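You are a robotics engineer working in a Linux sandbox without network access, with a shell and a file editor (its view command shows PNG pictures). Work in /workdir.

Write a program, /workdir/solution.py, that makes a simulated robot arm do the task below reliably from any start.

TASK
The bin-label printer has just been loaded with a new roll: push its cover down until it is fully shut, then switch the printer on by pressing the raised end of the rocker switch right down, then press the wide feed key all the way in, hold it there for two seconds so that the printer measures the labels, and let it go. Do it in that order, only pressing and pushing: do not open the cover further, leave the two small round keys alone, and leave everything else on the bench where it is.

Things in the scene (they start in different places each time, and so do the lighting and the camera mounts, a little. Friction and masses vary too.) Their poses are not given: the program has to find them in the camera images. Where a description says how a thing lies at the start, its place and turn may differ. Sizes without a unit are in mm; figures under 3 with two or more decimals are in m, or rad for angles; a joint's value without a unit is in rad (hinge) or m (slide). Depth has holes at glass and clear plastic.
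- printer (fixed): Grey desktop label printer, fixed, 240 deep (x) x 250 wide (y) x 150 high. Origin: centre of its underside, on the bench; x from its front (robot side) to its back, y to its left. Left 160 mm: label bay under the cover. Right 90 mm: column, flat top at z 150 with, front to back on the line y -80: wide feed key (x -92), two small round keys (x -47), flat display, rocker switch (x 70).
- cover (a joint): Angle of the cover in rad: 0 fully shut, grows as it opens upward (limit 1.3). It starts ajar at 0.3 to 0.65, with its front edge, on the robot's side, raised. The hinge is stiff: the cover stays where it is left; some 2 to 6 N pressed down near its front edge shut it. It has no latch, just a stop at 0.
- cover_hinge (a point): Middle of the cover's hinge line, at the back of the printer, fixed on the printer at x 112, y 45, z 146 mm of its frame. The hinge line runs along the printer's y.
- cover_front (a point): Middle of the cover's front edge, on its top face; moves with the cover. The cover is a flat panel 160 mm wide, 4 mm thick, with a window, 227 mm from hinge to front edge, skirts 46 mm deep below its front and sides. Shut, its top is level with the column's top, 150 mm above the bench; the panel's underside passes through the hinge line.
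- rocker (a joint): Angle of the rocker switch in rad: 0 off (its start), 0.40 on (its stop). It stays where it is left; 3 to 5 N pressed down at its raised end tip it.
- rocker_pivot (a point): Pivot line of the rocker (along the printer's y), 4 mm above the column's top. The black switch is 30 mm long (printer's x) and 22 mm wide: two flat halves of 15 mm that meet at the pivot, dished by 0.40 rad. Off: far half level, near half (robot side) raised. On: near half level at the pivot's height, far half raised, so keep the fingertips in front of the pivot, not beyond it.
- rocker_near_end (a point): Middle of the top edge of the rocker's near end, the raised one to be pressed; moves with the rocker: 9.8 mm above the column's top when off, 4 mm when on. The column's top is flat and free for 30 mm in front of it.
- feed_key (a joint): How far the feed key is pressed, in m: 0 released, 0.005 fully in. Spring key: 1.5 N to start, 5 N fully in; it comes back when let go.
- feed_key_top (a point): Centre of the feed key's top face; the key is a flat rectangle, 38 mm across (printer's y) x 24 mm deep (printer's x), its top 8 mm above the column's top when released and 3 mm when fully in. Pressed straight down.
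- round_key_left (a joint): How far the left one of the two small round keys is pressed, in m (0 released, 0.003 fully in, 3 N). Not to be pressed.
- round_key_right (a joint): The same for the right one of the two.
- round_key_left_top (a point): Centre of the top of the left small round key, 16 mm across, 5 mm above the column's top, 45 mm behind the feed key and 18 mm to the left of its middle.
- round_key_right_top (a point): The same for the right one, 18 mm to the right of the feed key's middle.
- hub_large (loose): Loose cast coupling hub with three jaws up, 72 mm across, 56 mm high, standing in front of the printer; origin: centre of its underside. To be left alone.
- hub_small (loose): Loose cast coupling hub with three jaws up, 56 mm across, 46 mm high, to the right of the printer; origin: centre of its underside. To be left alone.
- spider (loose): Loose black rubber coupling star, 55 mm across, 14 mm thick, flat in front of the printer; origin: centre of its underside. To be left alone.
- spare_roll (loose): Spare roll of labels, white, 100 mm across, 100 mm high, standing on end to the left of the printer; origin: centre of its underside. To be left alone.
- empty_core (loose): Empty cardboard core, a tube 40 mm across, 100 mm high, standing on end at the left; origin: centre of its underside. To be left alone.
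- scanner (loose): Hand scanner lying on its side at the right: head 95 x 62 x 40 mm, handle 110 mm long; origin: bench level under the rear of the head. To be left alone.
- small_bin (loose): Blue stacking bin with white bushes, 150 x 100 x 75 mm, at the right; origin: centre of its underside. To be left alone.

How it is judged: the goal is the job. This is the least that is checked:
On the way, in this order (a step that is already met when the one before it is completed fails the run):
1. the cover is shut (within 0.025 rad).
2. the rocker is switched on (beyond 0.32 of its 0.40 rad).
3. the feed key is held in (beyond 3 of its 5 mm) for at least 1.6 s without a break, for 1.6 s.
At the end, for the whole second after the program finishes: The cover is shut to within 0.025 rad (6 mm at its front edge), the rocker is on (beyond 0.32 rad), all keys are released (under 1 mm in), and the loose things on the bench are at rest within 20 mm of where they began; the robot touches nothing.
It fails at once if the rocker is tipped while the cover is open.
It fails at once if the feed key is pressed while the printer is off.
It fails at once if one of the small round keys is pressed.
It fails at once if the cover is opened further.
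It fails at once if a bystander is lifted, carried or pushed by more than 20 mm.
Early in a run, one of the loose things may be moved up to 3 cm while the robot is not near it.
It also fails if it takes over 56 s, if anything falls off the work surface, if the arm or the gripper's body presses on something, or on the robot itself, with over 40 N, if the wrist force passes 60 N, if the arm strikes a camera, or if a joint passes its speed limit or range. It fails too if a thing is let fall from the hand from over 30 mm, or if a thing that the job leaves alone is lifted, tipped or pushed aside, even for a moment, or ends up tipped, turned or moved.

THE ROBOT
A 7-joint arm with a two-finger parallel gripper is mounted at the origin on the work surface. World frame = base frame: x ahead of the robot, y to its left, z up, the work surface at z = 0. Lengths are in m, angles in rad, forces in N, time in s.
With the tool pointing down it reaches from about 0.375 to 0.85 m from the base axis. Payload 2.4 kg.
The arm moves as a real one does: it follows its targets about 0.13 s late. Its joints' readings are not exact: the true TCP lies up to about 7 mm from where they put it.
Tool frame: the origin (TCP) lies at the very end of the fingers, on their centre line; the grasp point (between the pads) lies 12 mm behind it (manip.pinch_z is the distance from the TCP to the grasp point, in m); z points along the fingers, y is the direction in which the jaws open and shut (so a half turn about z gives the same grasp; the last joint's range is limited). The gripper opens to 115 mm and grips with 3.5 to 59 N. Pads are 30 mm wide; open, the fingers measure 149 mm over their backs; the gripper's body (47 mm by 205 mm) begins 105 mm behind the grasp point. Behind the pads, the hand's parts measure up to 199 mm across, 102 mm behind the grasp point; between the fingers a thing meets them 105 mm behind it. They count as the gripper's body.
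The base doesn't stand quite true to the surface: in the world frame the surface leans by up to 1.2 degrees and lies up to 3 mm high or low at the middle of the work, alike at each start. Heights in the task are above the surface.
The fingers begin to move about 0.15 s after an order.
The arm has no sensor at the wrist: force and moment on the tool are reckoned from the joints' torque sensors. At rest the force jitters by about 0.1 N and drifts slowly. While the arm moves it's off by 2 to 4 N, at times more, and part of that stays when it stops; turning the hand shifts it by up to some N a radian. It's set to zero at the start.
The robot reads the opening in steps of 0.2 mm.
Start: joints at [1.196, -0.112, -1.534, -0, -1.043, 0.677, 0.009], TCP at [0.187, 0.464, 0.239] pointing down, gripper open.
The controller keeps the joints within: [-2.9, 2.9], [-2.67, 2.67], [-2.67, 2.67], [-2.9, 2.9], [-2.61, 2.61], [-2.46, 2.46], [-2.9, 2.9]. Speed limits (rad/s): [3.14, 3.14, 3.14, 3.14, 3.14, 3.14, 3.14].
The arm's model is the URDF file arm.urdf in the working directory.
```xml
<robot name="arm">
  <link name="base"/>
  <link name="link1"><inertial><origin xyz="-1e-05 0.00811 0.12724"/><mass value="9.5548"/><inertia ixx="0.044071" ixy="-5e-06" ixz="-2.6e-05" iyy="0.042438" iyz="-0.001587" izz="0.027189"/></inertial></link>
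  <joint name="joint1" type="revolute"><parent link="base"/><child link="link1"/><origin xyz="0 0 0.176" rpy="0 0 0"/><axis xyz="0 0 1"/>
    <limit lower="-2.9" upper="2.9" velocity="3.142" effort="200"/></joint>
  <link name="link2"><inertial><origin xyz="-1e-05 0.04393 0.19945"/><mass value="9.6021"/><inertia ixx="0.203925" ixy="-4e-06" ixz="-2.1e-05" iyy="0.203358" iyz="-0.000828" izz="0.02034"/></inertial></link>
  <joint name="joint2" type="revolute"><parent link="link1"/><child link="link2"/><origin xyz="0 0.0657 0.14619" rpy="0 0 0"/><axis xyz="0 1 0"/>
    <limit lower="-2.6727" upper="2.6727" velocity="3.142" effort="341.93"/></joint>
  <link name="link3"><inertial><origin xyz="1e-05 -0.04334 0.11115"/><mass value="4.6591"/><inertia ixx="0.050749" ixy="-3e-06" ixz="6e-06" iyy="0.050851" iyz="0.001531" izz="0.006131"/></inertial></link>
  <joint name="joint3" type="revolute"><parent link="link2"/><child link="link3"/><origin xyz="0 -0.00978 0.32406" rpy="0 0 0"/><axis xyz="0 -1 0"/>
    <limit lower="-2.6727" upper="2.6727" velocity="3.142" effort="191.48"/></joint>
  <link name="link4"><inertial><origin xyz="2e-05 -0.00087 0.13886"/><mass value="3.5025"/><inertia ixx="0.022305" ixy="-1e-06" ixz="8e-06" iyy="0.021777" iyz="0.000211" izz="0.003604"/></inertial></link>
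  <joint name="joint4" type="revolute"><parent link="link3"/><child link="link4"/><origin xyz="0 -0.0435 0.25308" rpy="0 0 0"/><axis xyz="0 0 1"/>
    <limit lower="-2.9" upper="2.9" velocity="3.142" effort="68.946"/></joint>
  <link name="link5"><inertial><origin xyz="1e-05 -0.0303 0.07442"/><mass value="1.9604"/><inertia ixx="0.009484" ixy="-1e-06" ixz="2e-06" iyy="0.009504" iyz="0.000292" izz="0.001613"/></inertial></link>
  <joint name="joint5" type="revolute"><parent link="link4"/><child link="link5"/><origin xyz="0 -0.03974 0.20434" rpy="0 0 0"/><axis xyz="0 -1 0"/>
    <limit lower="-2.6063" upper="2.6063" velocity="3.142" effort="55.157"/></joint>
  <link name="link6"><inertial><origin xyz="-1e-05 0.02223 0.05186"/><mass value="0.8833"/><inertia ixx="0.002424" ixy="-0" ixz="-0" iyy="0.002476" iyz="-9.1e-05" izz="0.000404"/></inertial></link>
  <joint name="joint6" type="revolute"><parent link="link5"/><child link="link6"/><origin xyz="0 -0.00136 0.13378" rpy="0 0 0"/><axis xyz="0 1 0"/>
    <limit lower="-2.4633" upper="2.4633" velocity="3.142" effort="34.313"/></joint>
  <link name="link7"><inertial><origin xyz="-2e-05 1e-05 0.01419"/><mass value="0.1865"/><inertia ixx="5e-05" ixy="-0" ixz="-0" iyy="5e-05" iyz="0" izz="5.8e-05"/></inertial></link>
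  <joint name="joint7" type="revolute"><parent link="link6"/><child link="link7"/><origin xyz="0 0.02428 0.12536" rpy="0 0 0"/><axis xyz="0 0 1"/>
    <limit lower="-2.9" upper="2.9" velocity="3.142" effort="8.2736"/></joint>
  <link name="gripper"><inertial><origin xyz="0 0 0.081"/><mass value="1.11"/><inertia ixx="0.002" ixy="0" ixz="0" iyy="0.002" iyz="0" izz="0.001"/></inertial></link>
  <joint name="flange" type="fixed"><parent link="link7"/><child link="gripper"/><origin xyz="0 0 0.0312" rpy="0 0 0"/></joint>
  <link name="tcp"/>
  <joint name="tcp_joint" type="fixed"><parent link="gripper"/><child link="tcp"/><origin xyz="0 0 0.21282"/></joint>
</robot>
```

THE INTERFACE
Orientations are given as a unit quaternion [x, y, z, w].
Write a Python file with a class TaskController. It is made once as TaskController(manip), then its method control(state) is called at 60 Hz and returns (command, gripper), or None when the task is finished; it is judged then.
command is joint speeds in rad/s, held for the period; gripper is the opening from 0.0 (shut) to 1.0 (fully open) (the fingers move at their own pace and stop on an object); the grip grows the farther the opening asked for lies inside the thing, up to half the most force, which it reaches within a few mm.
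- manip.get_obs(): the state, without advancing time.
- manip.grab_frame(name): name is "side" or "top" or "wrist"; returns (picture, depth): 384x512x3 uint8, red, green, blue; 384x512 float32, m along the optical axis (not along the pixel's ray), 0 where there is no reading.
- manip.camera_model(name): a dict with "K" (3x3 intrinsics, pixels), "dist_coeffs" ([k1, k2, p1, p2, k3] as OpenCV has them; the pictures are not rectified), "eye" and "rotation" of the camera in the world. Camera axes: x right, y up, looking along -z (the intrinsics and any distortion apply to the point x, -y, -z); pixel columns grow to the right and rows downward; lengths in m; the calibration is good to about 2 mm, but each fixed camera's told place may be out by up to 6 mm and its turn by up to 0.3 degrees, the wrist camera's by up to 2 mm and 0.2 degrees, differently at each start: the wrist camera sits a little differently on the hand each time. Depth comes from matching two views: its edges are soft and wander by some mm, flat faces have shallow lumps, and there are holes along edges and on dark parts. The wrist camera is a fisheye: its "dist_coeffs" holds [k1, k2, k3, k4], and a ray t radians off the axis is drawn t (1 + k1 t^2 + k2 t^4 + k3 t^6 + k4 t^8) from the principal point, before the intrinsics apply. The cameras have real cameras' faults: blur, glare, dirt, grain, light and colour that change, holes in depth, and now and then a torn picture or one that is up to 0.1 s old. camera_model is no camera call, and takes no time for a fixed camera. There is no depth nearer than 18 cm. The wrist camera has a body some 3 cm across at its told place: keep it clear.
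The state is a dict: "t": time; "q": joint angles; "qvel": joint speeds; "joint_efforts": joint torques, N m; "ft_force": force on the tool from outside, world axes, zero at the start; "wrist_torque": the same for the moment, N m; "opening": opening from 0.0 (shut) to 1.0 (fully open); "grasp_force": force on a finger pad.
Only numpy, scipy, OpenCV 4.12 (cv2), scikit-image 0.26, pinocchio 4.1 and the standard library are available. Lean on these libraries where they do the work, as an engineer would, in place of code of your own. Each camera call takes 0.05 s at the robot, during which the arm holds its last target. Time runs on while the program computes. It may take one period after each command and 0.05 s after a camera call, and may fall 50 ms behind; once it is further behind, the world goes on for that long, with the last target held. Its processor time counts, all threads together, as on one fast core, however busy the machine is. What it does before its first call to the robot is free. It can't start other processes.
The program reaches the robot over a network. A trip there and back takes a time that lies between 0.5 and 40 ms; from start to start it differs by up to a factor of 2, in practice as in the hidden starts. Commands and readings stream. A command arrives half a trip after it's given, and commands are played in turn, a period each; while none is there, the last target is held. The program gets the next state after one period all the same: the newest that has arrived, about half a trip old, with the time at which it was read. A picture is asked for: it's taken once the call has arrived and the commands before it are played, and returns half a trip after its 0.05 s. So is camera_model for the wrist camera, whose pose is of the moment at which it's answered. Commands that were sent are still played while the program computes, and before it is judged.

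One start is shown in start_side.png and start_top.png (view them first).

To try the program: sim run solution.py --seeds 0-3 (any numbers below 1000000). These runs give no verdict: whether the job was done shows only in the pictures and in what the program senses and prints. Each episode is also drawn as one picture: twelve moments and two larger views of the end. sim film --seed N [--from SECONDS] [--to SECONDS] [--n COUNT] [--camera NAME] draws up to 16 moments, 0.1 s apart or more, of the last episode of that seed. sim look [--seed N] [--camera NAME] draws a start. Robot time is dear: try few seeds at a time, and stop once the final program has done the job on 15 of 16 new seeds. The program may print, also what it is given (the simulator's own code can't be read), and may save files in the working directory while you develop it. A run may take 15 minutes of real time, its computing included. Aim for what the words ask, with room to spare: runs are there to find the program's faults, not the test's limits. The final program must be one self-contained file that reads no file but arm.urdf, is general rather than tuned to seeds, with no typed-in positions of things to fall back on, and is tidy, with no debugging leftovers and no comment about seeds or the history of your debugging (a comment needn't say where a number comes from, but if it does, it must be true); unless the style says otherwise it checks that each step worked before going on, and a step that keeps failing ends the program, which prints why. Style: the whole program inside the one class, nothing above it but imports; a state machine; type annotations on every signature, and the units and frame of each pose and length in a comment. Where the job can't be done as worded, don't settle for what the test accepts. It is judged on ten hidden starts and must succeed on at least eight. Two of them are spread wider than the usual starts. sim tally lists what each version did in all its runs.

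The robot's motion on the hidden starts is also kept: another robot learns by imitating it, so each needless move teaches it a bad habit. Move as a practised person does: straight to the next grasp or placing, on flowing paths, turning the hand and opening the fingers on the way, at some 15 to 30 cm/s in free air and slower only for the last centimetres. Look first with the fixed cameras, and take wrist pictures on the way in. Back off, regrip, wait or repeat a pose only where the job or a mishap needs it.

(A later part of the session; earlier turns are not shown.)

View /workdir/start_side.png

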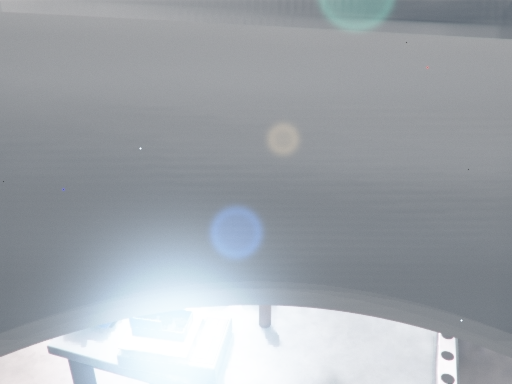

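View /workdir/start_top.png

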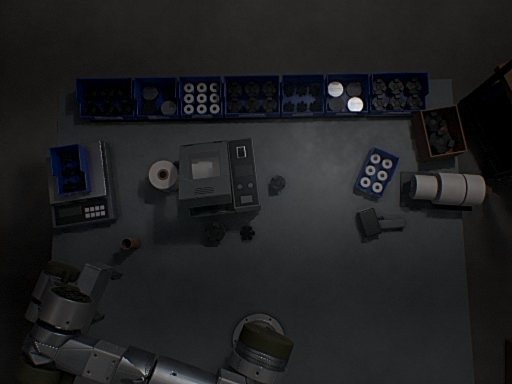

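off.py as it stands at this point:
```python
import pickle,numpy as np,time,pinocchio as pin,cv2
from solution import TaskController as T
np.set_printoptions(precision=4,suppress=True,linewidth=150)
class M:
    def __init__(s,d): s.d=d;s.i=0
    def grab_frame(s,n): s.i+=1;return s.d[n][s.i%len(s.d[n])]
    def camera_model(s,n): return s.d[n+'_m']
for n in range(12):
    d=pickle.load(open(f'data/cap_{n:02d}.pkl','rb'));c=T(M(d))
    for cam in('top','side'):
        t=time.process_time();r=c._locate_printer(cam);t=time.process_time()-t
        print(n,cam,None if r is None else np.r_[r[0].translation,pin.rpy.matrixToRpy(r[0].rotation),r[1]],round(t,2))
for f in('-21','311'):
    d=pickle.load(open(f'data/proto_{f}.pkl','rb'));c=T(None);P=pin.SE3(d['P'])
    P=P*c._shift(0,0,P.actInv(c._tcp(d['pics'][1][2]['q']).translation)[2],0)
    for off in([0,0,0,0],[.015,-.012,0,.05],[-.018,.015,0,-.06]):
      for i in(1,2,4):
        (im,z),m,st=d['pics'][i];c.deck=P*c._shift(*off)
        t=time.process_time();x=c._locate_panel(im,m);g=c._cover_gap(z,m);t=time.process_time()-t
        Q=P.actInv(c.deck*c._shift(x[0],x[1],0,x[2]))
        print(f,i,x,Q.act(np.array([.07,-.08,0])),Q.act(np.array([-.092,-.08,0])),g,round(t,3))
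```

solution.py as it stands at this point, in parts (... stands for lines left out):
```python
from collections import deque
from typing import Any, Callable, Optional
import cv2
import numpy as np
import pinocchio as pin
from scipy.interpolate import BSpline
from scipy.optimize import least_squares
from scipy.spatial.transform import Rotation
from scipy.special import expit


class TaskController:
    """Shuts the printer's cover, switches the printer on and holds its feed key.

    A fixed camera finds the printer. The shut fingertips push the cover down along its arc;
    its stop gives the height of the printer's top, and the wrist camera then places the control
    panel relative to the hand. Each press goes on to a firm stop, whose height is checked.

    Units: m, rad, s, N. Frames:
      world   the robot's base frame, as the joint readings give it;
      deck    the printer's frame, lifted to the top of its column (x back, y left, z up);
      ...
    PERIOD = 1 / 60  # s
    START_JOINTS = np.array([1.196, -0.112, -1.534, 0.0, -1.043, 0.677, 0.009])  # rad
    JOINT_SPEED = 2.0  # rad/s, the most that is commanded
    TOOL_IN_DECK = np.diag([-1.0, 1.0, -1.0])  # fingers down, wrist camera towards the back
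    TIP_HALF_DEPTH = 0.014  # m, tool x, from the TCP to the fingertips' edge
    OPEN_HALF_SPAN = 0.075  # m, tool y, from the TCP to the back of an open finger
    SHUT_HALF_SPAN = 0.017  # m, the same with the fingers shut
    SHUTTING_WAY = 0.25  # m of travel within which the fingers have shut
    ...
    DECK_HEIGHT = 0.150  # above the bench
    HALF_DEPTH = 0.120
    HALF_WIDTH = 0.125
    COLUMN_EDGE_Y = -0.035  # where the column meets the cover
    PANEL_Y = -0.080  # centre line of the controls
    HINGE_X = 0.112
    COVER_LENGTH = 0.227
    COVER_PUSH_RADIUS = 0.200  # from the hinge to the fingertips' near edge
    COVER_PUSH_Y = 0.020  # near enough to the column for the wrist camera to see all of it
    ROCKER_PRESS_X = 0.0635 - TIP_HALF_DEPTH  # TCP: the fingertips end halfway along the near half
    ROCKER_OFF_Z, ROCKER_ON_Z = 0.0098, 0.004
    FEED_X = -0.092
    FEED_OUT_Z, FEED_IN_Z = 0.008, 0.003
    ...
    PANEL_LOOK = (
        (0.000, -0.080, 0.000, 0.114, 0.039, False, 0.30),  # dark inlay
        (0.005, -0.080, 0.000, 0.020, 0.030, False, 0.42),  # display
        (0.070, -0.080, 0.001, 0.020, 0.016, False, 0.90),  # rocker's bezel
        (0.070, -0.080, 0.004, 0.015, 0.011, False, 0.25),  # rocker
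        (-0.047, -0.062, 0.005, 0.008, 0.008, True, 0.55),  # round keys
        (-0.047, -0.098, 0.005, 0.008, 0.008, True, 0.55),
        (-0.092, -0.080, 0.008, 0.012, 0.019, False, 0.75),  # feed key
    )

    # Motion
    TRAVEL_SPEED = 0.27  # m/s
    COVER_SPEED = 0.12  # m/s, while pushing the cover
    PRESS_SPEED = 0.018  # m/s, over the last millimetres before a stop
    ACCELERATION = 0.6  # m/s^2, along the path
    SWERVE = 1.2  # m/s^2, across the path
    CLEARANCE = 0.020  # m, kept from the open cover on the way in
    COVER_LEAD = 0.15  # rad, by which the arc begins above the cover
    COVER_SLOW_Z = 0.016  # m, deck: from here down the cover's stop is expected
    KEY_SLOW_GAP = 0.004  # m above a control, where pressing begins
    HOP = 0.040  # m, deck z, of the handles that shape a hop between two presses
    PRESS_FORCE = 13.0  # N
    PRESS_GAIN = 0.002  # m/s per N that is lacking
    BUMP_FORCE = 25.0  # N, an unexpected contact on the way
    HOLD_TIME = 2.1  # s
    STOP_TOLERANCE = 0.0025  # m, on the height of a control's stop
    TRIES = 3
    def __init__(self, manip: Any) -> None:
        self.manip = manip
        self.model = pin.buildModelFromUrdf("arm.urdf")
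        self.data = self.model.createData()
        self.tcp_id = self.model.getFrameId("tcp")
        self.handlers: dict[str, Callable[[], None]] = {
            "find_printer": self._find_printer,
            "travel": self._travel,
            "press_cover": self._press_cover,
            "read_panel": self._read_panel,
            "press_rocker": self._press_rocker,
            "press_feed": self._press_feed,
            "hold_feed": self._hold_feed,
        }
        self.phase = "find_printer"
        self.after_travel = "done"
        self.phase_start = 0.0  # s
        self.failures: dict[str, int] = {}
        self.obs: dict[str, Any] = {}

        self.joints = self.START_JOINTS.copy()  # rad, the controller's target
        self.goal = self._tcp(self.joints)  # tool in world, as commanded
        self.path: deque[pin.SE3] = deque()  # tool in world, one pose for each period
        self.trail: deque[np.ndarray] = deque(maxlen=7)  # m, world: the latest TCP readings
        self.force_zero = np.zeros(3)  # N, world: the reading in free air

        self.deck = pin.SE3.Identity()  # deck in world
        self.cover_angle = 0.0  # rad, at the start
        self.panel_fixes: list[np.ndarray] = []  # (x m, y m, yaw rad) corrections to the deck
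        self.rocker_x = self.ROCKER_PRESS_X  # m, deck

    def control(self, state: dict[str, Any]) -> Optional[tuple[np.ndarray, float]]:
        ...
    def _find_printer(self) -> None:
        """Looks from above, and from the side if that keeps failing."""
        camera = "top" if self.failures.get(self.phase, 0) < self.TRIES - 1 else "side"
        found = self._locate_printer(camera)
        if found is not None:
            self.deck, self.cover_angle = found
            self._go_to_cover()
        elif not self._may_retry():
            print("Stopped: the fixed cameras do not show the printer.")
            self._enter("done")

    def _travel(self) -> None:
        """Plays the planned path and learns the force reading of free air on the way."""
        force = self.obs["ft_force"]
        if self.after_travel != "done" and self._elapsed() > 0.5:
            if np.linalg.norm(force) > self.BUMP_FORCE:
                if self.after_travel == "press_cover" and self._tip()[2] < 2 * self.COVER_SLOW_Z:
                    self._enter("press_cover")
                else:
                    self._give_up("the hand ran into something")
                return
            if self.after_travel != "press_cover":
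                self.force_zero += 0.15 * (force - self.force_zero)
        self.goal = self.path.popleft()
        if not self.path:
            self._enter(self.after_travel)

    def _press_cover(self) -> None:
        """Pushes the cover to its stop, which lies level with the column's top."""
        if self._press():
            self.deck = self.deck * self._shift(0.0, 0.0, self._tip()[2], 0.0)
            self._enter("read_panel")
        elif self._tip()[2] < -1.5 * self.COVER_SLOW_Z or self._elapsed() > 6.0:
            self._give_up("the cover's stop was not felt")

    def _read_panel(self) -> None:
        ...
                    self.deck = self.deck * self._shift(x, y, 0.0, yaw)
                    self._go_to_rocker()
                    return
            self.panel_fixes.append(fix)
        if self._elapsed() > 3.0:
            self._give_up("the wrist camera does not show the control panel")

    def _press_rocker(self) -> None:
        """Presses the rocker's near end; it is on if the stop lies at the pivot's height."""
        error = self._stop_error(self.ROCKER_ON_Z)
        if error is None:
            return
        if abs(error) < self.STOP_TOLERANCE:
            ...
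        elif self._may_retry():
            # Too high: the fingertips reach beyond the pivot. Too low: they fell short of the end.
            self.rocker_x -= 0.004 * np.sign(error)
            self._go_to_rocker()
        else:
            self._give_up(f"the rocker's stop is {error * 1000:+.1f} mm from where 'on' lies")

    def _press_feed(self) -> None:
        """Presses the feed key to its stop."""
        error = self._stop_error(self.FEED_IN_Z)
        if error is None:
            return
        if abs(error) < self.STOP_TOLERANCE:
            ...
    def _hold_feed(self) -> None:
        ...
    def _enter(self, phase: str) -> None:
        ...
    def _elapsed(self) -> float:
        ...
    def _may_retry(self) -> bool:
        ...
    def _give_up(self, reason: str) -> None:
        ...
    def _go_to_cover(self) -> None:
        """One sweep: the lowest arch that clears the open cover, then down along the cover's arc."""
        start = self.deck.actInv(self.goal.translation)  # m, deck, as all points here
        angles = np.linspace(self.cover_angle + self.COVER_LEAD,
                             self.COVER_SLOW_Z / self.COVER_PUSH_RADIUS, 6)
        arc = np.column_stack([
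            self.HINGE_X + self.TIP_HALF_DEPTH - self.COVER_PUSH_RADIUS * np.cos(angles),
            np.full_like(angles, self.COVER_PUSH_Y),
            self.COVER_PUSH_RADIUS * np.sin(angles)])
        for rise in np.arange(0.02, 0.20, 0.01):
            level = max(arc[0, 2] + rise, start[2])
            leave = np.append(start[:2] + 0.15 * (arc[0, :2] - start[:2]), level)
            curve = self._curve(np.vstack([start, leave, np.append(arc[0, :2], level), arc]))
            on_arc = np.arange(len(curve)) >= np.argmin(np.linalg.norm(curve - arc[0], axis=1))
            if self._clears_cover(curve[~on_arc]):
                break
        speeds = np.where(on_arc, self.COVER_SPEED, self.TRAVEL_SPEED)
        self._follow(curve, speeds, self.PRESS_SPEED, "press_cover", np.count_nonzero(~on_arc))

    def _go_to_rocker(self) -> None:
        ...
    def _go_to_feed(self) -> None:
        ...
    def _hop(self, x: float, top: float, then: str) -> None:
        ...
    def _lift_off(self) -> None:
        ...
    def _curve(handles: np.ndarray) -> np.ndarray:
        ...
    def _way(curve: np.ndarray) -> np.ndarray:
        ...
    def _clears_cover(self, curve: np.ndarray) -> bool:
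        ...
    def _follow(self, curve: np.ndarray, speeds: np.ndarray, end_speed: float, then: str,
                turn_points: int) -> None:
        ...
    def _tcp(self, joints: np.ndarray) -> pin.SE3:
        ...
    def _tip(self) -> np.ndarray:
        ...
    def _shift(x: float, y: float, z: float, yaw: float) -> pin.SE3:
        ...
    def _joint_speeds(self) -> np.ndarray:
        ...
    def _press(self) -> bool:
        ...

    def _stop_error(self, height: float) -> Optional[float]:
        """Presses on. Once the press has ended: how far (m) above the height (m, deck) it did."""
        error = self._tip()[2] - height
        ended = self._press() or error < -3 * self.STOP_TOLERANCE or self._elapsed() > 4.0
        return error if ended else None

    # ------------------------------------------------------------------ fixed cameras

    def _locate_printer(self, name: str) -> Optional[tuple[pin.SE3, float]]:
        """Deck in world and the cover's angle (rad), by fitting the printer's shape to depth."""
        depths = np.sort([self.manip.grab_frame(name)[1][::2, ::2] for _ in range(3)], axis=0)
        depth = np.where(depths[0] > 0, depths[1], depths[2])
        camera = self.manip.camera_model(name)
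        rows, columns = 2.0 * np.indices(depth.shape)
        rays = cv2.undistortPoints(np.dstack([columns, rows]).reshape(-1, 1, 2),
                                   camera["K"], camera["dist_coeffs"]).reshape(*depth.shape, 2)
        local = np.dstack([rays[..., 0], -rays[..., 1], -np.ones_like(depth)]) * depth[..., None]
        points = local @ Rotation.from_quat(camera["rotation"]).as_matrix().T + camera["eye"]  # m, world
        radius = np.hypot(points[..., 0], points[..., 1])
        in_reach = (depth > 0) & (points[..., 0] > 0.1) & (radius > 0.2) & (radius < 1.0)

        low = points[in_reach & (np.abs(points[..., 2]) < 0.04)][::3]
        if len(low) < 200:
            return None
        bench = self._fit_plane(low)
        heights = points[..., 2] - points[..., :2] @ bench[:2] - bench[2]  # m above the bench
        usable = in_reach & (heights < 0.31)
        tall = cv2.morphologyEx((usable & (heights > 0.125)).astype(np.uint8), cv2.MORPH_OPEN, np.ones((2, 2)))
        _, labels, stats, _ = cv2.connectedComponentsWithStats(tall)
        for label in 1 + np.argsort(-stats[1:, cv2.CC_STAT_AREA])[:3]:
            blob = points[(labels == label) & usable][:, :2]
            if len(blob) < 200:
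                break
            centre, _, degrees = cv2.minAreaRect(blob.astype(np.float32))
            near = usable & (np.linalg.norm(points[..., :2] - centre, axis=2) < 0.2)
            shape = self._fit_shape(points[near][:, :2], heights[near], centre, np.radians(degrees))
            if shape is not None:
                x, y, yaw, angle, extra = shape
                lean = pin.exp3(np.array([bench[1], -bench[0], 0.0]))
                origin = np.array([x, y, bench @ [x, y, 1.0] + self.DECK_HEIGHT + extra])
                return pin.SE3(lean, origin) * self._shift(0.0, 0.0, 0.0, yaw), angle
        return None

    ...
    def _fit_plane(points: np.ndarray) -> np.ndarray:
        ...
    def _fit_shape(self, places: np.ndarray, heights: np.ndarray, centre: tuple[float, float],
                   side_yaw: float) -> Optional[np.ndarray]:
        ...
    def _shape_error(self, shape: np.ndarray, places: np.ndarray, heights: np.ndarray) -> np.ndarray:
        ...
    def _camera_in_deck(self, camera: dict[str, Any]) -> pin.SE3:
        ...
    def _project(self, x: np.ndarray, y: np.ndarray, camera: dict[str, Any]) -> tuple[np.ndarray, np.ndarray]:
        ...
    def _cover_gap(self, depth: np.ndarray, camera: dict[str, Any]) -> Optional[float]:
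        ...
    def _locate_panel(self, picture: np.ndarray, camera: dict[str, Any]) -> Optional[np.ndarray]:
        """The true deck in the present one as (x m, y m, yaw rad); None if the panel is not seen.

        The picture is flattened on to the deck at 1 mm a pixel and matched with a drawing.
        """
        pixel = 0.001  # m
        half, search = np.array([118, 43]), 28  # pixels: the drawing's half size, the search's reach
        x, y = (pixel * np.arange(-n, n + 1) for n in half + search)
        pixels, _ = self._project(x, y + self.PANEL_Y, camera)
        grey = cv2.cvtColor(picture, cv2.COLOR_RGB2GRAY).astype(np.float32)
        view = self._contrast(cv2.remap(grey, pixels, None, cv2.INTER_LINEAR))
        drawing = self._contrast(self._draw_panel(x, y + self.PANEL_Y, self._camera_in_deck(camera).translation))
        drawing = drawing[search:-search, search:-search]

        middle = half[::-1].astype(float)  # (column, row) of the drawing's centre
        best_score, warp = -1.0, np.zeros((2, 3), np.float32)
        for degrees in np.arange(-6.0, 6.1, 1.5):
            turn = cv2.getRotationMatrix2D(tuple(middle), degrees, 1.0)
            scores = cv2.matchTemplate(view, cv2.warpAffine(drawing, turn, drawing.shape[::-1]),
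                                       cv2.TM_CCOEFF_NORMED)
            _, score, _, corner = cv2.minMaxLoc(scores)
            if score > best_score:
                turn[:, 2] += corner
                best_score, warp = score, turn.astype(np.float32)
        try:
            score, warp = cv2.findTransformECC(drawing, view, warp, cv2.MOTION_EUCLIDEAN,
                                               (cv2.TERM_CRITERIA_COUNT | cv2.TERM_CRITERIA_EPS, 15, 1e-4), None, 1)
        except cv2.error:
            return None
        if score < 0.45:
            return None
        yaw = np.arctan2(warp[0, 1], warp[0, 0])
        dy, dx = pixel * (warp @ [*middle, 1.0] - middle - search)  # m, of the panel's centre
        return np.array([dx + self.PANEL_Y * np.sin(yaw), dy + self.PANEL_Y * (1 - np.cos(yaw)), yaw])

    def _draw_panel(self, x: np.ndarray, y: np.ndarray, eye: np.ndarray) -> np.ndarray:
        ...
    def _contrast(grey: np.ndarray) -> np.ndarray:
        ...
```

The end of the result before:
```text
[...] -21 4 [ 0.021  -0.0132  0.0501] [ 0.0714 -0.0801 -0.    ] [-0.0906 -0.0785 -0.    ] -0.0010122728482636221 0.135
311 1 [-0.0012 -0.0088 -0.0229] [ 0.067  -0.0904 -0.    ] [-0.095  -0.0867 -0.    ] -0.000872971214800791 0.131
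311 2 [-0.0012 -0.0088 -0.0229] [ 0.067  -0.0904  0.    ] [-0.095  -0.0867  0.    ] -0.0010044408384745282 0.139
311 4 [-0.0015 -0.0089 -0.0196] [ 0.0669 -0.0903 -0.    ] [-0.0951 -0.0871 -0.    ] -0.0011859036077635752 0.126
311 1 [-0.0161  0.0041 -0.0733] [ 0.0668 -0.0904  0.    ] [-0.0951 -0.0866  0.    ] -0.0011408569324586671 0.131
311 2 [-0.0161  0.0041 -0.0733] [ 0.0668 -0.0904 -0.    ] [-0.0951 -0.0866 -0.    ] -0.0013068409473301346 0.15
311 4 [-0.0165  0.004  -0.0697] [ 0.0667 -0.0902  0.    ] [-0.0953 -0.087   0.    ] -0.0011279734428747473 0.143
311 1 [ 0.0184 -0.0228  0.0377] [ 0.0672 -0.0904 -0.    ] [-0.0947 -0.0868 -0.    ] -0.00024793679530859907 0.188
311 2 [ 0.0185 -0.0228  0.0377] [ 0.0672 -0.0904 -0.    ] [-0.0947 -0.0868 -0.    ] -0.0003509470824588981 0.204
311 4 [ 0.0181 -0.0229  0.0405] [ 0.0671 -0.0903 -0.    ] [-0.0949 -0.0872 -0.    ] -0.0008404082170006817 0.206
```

```bash
cd /workdir; python - <<'E'
s=open('solution.py').read()
s=s.replace('''        """Looks from above, and from the side if that keeps failing."""
        camera = "top" if self.failures.get(self.phase, 0) < self.TRIES - 1 else "side"
        found = self._locate_printer(camera)
''','''        """Looks with the top camera before the arm moves."""
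        found = self._locate_printer()
''').replace('''        elif not self._may_retry():
            print("Stopped: the fixed cameras do not show the printer.")''','''        elif self._elapsed() > 5.0:
            print("Stopped: the top camera does not show the printer.")''').replace('self, name: str) ->','self) ->').replace('grab_frame(name)','grab_frame("top")').replace('camera_model(name)','camera_model("top")').replace('-- fixed cameras','-- top camera').replace('A fixed camera finds','The top camera finds')
s=s.replace('''        self.manip = manip
''','''        cv2.setNumThreads(1)
        self.manip = manip
''')
open('solution.py','w').write(s)
E
cat > off2.py <<'E'
import pickle,numpy as np,time,pinocchio as pin,cv2,cProfile,pstats
from solution import TaskController as T
np.set_printoptions(precision=3,suppress=True,linewidth=170)
d=pickle.load(open(f'data/proto_311.pkl','rb'));c=T(None);c.deck=pin.SE3(d['P']);(im,z),m,st=d['pics'][1]
pr=cProfile.Profile();pr.runcall(lambda:[c._locate_panel(im,m) for _ in range(10)]);pstats.Stats(pr).sort_stats('tottime').print_stats(6)
img=np.full((900,1500,3),255,np.uint8)
for j,(x,y,yaw,a) in enumerate([(.47,.31,.82,.65),(.42,.36,.95,.65),(.45,.3,.3,.65),(.5,0,0,.3),(.5,-.25,-.9,.65),(.68,.0,0,.65),(.62,-.3,.3,.5),(.45,0,.0,.65),(.58,.06,-.6,.32),(.6,.35,-.2,.65)]):
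    c=T(None);c.obs={'t':0};c.deck=c._shift(x,y,.15,yaw);c.cover_angle=a;Q=[];V=[];X=[];E=[];ts=[]
    for go in(c._go_to_cover,c._go_to_rocker,c._go_to_feed,c._lift_off):
        t=time.process_time();go();t=time.process_time()-t;ts+=[len(c.path)/60,t]
        while c.path:
            c.goal=c.path.popleft();V.append(c._joint_speeds());Q.append(c.joints);X.append(c.deck.actInv(c.goal.translation));E.append(np.linalg.norm(c._tcp(c.joints).translation-c.goal.translation))
    Q=np.array(Q);X=np.array(X);print((x,y,yaw,a),np.array(ts),'zmax',X[:,2].max().round(3),'v',np.abs(V).max().round(2),'err',round(max(E),4),'\n  ',Q.min(0),Q.max(0))
    o=np.array([(j%5)*300+80,(j//5)*450+200])
    f=lambda u,v:tuple(int(k) for k in o+np.array([u,-v])*450)
    for p in X[::2]:
        cv2.circle(img,f(p[0],p[2]),1,(0,0,255));cv2.circle(img,f(p[1]*.7,p[2]-.35),1,(255,0,0))
    cv2.line(img,f(.112,0),f(.112-.227*np.cos(a),.227*np.sin(a)),(0,0,0));cv2.line(img,f(-.12,0),f(.12,0),(0,0,0))
    cv2.rectangle(img,f(-.035*.7,-.35),f(.125*.7,.227*np.sin(a)-.35),(0,0,0))
cv2.imwrite('m.png',img)
E
python off2.py
```

View /workdir/m.png

```text
         2352 function calls in 1.997 seconds

   Ordered by: internal time
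   List reduced from 63 to 6 due to restriction <6>

   ncalls  tottime  percall  cumtime  percall filename:lineno(function)
       90    1.400    0.016    1.400    0.016 {matchTemplate}
       10    0.295    0.029    0.295    0.029 {findTransformECC}
       10    0.058    0.006    0.065    0.007 /workdir/solution.py:511(_draw_panel)
       60    0.053    0.001    0.053    0.001 {GaussianBlur}
       10    0.038    0.004    0.091    0.009 /workdir/solution.py:455(_project)
       90    0.033    0.000    0.033    0.000 {warpAffine}


(0.47, 0.31, 0.82, 0.65) [2.867 0.007 1.05  0.003 1.    0.002 0.583 0.002] zmax 0.17 v 0.7 err 0.0 
   [ 0.393 -0.13  -1.69  -0.    -1.074  0.564 -0.427] [ 1.196  0.276 -1.291  0.    -0.856  0.826  0.013]
(0.42, 0.36, 0.95, 0.65) [2.7   0.007 1.05  0.002 1.    0.002 0.583 0.001] zmax 0.188 v 0.7 err 0.0 
   [ 0.514 -0.158 -1.714 -0.    -1.073  0.556 -0.436] [ 1.196  0.249 -1.282  0.    -0.866  0.848  0.015]
(0.45, 0.3, 0.3, 0.65) [2.833 0.004 1.05  0.003 1.    0.002 0.583 0.002] zmax 0.17 v 0.75 err 0.0 
   [ 0.437 -0.297 -1.823 -0.    -1.115  0.519  0.009] [ 1.196  0.109 -1.318  0.    -0.92   0.816  0.381]
(0.5, 0, 0, 0.3) [3.017 0.007 1.05  0.003 1.    0.001 0.583 0.001] zmax 0.105 v 0.75 err 0.0 
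   [-0.183 -0.404 -1.862 -0.    -1.185  0.51  -0.183] [ 1.195  0.06  -1.516  0.    -0.937  0.677  0.11 ]
(0.5, -0.25, -0.9, 0.65) [4.55  0.008 1.05  0.003 1.    0.002 0.583 0.002] zmax 0.17 v 0.74 err 0.0 
   [-0.618 -0.467 -1.799 -0.    -1.247  0.524  0.008] [ 1.195  0.123 -1.277  0.    -0.917  0.824  0.543]
(0.68, 0.0, 0, 0.65) [4.15  0.009 1.05  0.002 1.    0.002 0.583 0.002] zmax 0.17 v 0.87 err 0.0 
   [-0.128 -0.194 -1.534 -0.    -1.108  0.662 -0.128] [ 1.195  0.567 -0.952  0.    -0.742  0.974  0.044]
(0.62, -0.3, 0.3, 0.5) [4.6   0.008 1.05  0.001 1.    0.002 0.583 0.001] zmax 0.139 v 0.97 err 0.0 
   [-0.622 -0.437 -1.691 -0.    -1.216  0.669 -0.922] [ 1.195  0.717 -0.761  0.    -0.678  0.987  0.008]
(0.45, 0, 0.0, 0.65) [3.6   0.005 1.05  0.003 1.    0.003 0.583 0.001] zmax 0.161 v 0.77 err 0.0 
   [-0.208 -0.492 -1.967 -0.    -1.21   0.487 -0.208] [ 1.195 -0.077 -1.532  0.    -0.988  0.728  0.136]
(0.58, 0.06, -0.6, 0.32) [3.033 0.006 1.05  0.003 1.    0.003 0.583 0.002] zmax 0.109 v 0.62 err 0.0 
   [-0.051 -0.22  -1.758 -0.    -1.099  0.538  0.008] [ 1.195  0.12  -1.377  0.    -0.917  0.742  0.827]
(0.6, 0.35, -0.2, 0.65) [3.283 0.006 1.05  0.003 1.    0.003 0.583 0.002] zmax 0.17 v 0.65 err 0.0 
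   [ 0.399 -0.112 -1.533 -0.    -1.049  0.641  0.009] [ 1.195  0.453 -0.839  0.    -0.798  1.037  0.832]
```

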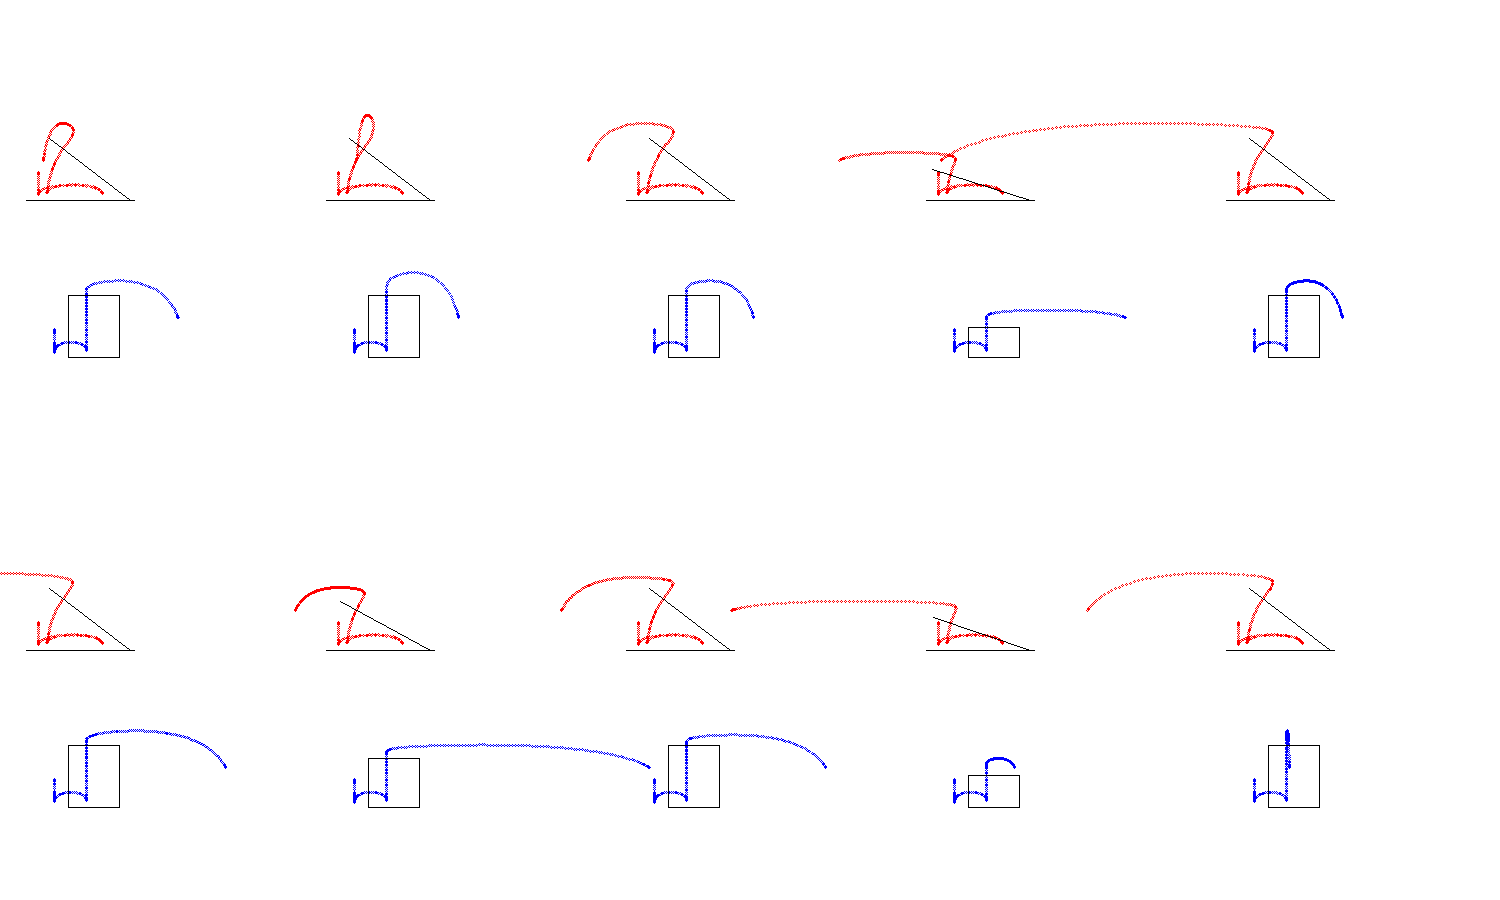

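```bash
cd /workdir; python - <<'E'
s=open('solution.py').read()
def rep(a,b):
    global s
    assert a in s,a
    s=s.replace(a,b)
rep('CLEARANCE = 0.020','CLEARANCE = 0.028')
rep('COVER_LEAD = 0.15  # rad, by which the arc begins above the cover','COVER_LEAD = 0.035  # m above the cover, where the hand has slowed to come down on it')
rep('''        angles = np.linspace(self.cover_angle + self.COVER_LEAD,
                             self.COVER_SLOW_Z / self.COVER_PUSH_RADIUS, 6)
''','''        angles = np.linspace(self.cover_angle, self.COVER_SLOW_Z / self.COVER_PUSH_RADIUS, 5)
''')
rep('''        for rise in np.arange(0.02, 0.20, 0.01):
            level = max(arc[0, 2] + rise, start[2])
            leave = np.append(start[:2] + 0.15 * (arc[0, :2] - start[:2]), level)
            curve = self._curve(np.vstack([start, leave, np.append(arc[0, :2], level), arc]))
            on_arc = np.arange(len(curve)) >= np.argmin(np.linalg.norm(curve - arc[0], axis=1))
            if self._clears_cover(curve[~on_arc]):
                break
        speeds = np.where(on_arc, self.COVER_SPEED, self.TRAVEL_SPEED)
        self._follow(curve, speeds, self.PRESS_SPEED, "press_cover", np.count_nonzero(~on_arc))
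''','''        lead = arc[0] + [0.0, 0.0, self.COVER_LEAD]
        for level in lead[2] + np.arange(0.03, 0.20, 0.01):
            leave = np.append(start[:2] + 0.15 * (lead[:2] - start[:2]), level)
            curve = self._curve(np.vstack([start, leave, np.append(lead[:2], level), arc]))
            free = int(np.flatnonzero(curve[:, 2] > lead[2])[-1])  # points before the lead's height
            if self._clears_cover(curve[:free]):
                break
        speeds = np.where(np.arange(len(curve)) < free, self.TRAVEL_SPEED, self.COVER_SPEED)
        self._follow(curve, speeds, self.PRESS_SPEED, "press_cover", free)
''')
rep('''        for degrees in np.arange(-6.0, 6.1, 1.5):
            turn = cv2.getRotationMatrix2D(tuple(middle), degrees, 1.0)
            scores = cv2.matchTemplate(view, cv2.warpAffine(drawing, turn, drawing.shape[::-1]),
                                       cv2.TM_CCOEFF_NORMED)
            _, score, _, corner = cv2.minMaxLoc(scores)
            if score > best_score:
                turn[:, 2] += corner
''','''        half_view = cv2.pyrDown(view)
        for degrees in np.arange(-6.0, 6.1, 1.5):
            turn = cv2.getRotationMatrix2D(tuple(middle), degrees, 1.0)
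            half_drawing = cv2.pyrDown(cv2.warpAffine(drawing, turn, drawing.shape[::-1]))
            _, score, _, corner = cv2.minMaxLoc(cv2.matchTemplate(half_view, half_drawing, cv2.TM_CCOEFF_NORMED))
            if score > best_score:
                turn[:, 2] += 2 * np.array(corner)
''')
rep("TERM_CRITERIA_EPS, 15, 1e-4)","TERM_CRITERIA_EPS, 10, 1e-3)")
open('solution.py','w').write(s)
E
cat > dbg_tail.py <<'E'

import pickle as _pk
_Base=TaskController
class TaskController(_Base):
    def __init__(s,m):
        super().__init__(m);s.log=[];s.pics=[];s.ev=[]
    def _enter(s,p):
        if s.phase in('press_cover','press_rocker','press_feed','hold_feed','read_panel','find_printer'):
            s.ev.append(f"{s.phase[-6:]}@{s.obs['t']:.2f} {(s._tip()*1000).round(1)} F{s.obs['ft_force'][2]:.1f}")
        super()._enter(p)
    def _locate_panel(s,pic,cam):
        ecc=cv2.findTransformECC;sc=[]
        def f(*a):
            r=ecc(*a);sc.append(round(r[0],2));return r
        cv2.findTransformECC=f
        r=super()._locate_panel(pic,cam);cv2.findTransformECC=ecc
        s.pics.append((pic,cam,s.deck.homogeneous,r));s.ev.append(f"fix {None if r is None else (r*1000).round(1)} {sc} gap {s.gap}");return r
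    def _cover_gap(s,d,c):
        g=super()._cover_gap(d,c);s.gap=None if g is None else round(g*1000,1);return g
    def control(s,st):
        r=super().control(st)
        if r is None:
            print('deck',s.deck.translation.round(3),pin.rpy.matrixToRpy(s.deck.rotation).round(3),round(s.cover_angle,2),s.failures);print('\n'.join(s.ev[1:]))
            _pk.dump(dict(log=s.log,pics=s.pics),open(f'data/run_{s.deck.translation[0]*1000:.0f}_{s.deck.translation[1]*1000:.0f}.pkl','wb'))
        else: s.log.append((st['t'],s.phase,s._tip(),s.deck.actInv(s.goal.translation),st['ft_force'],s.force_zero.copy()))
        return r
E
wc -l solution.py; python off2.py | head -14;  sed -i 's/for cam in(.top.,.side.)/for cam in("top",)/; s/_locate_printer(cam)/_locate_printer()/' off.py; python off.py | tail -18; cat solution.py dbg_tail.py > dbg.py; sim run dbg.py --seeds 0-2
```

View /workdir/m.png

```text
525 solution.py
         2492 function calls in 1.218 seconds

   Ordered by: internal time
   List reduced from 64 to 6 due to restriction <6>

   ncalls  tottime  percall  cumtime  percall filename:lineno(function)
       90    0.650    0.007    0.650    0.007 {matchTemplate}
       10    0.291    0.029    0.291    0.029 {findTransformECC}
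       10    0.051    0.005    0.058    0.006 /workdir/solution.py:510(_draw_panel)
       60    0.047    0.001    0.047    0.001 {GaussianBlur}
       10    0.038    0.004    0.081    0.008 /workdir/solution.py:454(_project)
       90    0.033    0.000    0.033    0.000 {warpAffine}


-21 1 [ 0.0024  0.0005 -0.0156] [ 0.0711 -0.0806  0.    ] [-0.0909 -0.0781  0.    ] -0.0005176532905035842 0.085
-21 2 [ 0.0024  0.0005 -0.0154] [ 0.0711 -0.0806  0.    ] [-0.0909 -0.0781  0.    ] -0.0008539052065193751 0.075
-21 4 [ 0.002   0.0007 -0.0103] [ 0.0711 -0.0801 -0.    ] [-0.0909 -0.0784 -0.    ] -0.0008011200986989479 0.081
-21 1 [-0.0122  0.0131 -0.0658] [ 0.0709 -0.0806  0.    ] [-0.0911 -0.078   0.    ] -0.0005556941926186272 0.081
-21 2 [-0.0122  0.0131 -0.0657] [ 0.0709 -0.0806  0.    ] [-0.0911 -0.078   0.    ] -0.0006529826781021598 0.07
-21 4 [-0.0125  0.0134 -0.0607] [ 0.071 -0.08   0.   ] [-0.091  -0.0783  0.    ] -0.0008574866600453506 0.075
-21 1 [ 0.0214 -0.0134  0.045 ] [ 0.0714 -0.0807 -0.    ] [-0.0906 -0.0782 -0.    ] -0.00016552061985761635 0.077
-21 2 [ 0.0214 -0.0134  0.045 ] [ 0.0714 -0.0807 -0.    ] [-0.0906 -0.0782 -0.    ] -0.0002795020922771123 0.079
-21 4 [ 0.021  -0.0132  0.0501] [ 0.0714 -0.0801 -0.    ] [-0.0906 -0.0785 -0.    ] -0.0010122728482636221 0.078
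311 1 [-0.0012 -0.0088 -0.0229] [ 0.067  -0.0904 -0.    ] [-0.095  -0.0867 -0.    ] -0.000872971214800791 0.071
311 2 [-0.0012 -0.0088 -0.0229] [ 0.067  -0.0904  0.    ] [-0.095  -0.0867  0.    ] -0.0010044408384745282 0.072
311 4 [-0.0015 -0.0089 -0.0196] [ 0.0669 -0.0903  0.    ] [-0.0951 -0.0871  0.    ] -0.0011859036077635752 0.07
311 1 [-0.0161  0.0041 -0.0733] [ 0.0668 -0.0904 -0.    ] [-0.0951 -0.0866 -0.    ] -0.0011408569324586671 0.085
311 2 [-0.0161  0.0041 -0.0733] [ 0.0668 -0.0904  0.    ] [-0.0951 -0.0866  0.    ] -0.0013068409473301346 0.071
311 4 [-0.0165  0.004  -0.0697] [ 0.0667 -0.0902  0.    ] [-0.0953 -0.087   0.    ] -0.0011279734428747473 0.084
311 1 [ 0.0184 -0.0228  0.0378] [ 0.0672 -0.0904 -0.    ] [-0.0947 -0.0868 -0.    ] -0.00024793679530859907 0.067
311 2 [ 0.0184 -0.0228  0.0378] [ 0.0672 -0.0904 -0.    ] [-0.0947 -0.0868 -0.    ] -0.0003509470824588981 0.076
311 4 [ 0.0181 -0.0229  0.0404] [ 0.0671 -0.0903  0.    ] [-0.0949 -0.0871  0.    ] -0.0008404082170006817 0.084
seed 0: ran (12.76 s)
  peaks (forces smoothed over 0.04 s; joint_speed as a share of its limit): {'wrist_N': 16.82, 'joint_speed': 0.24}
  printed:
    Done: cover shut, printer on, feed key held and let go.
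    deck [ 0.509 -0.021  0.154] [-0.003 -0.007 -0.072] 0.59 {}
    _cover@4.79 [-73.2  19.8  -0. ] F17.0
    fix [  2.   -0.7 -21.2] [0.9] gap -0.7
    fix [  2.1  -0.7 -21.3] [0.9] gap -0.8
    _panel@4.88 [-75.7  18.9   0. ] F16.3
    rocker@6.88 [ 50.8 -80.2   4.7] F12.0
    s_feed@8.74 [-91.6 -80.1   2.9] F15.7
    d_feed@10.86 [-91.6 -80.1   3. ] F11.6
seed 1: ran (11.41 s)
  peaks (forces smoothed over 0.04 s; joint_speed as a share of its limit): {'wrist_N': 15.69, 'joint_speed': 0.22}
  printed:
    Done: cover shut, printer on, feed key held and let go.
    deck [0.479 0.304 0.153] [-0.004 -0.006  0.793] 0.41 {}
    _cover@3.44 [-72.5  19.4  -0. ] F11.8
    fix [ -1.8  -8.4 -18.5] [0.92] gap -1.1
    fix [ -1.8  -8.4 -18.4] [0.92] gap -1.1
    _panel@3.53 [-71.2  26.5  -0. ] F16.5
    rocker@5.56 [ 50.2 -81.4   4.7] F13.9
    s_feed@7.41 [-91.3 -80.2   3.5] F15.9
    d_feed@9.51 [-91.3 -80.2   3.5] F11.8
seed 2: ran (12.56 s)
  peaks (forces smoothed over 0.04 s; joint_speed as a share of its limit): {'wrist_N': 15.57, 'joint_speed': 0.24}
  printed:
    Done: cover shut, printer on, feed key held and let go.
    deck [0.556 0.106 0.155] [-0.006 -0.01   0.209] 0.51 {}
    _cover@4.56 [-72.6  19.8   0. ] F17.9
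    fix [ -2.2   0.2 -17. ] [0.87] gap -1.0
    fix [ -2.2   0.2 -17. ] [0.87] gap -1.0
    _panel@4.65 [-70.8  18.4   0. ] F16.8
    rocker@6.66 [ 50.5 -80.6   4. ] F14.4
    s_feed@8.56 [-91.6 -80.1   2.9] F15.6
    d_feed@10.66 [-91.6 -80.1   3. ] F11.7
seed 0 drawn, picture: /workdir/pics/film_17_0.png
seed 1 drawn, picture: /workdir/pics/film_17_1.png
seed 2 drawn, picture: /workdir/pics/film_17_2.png
3 run
```

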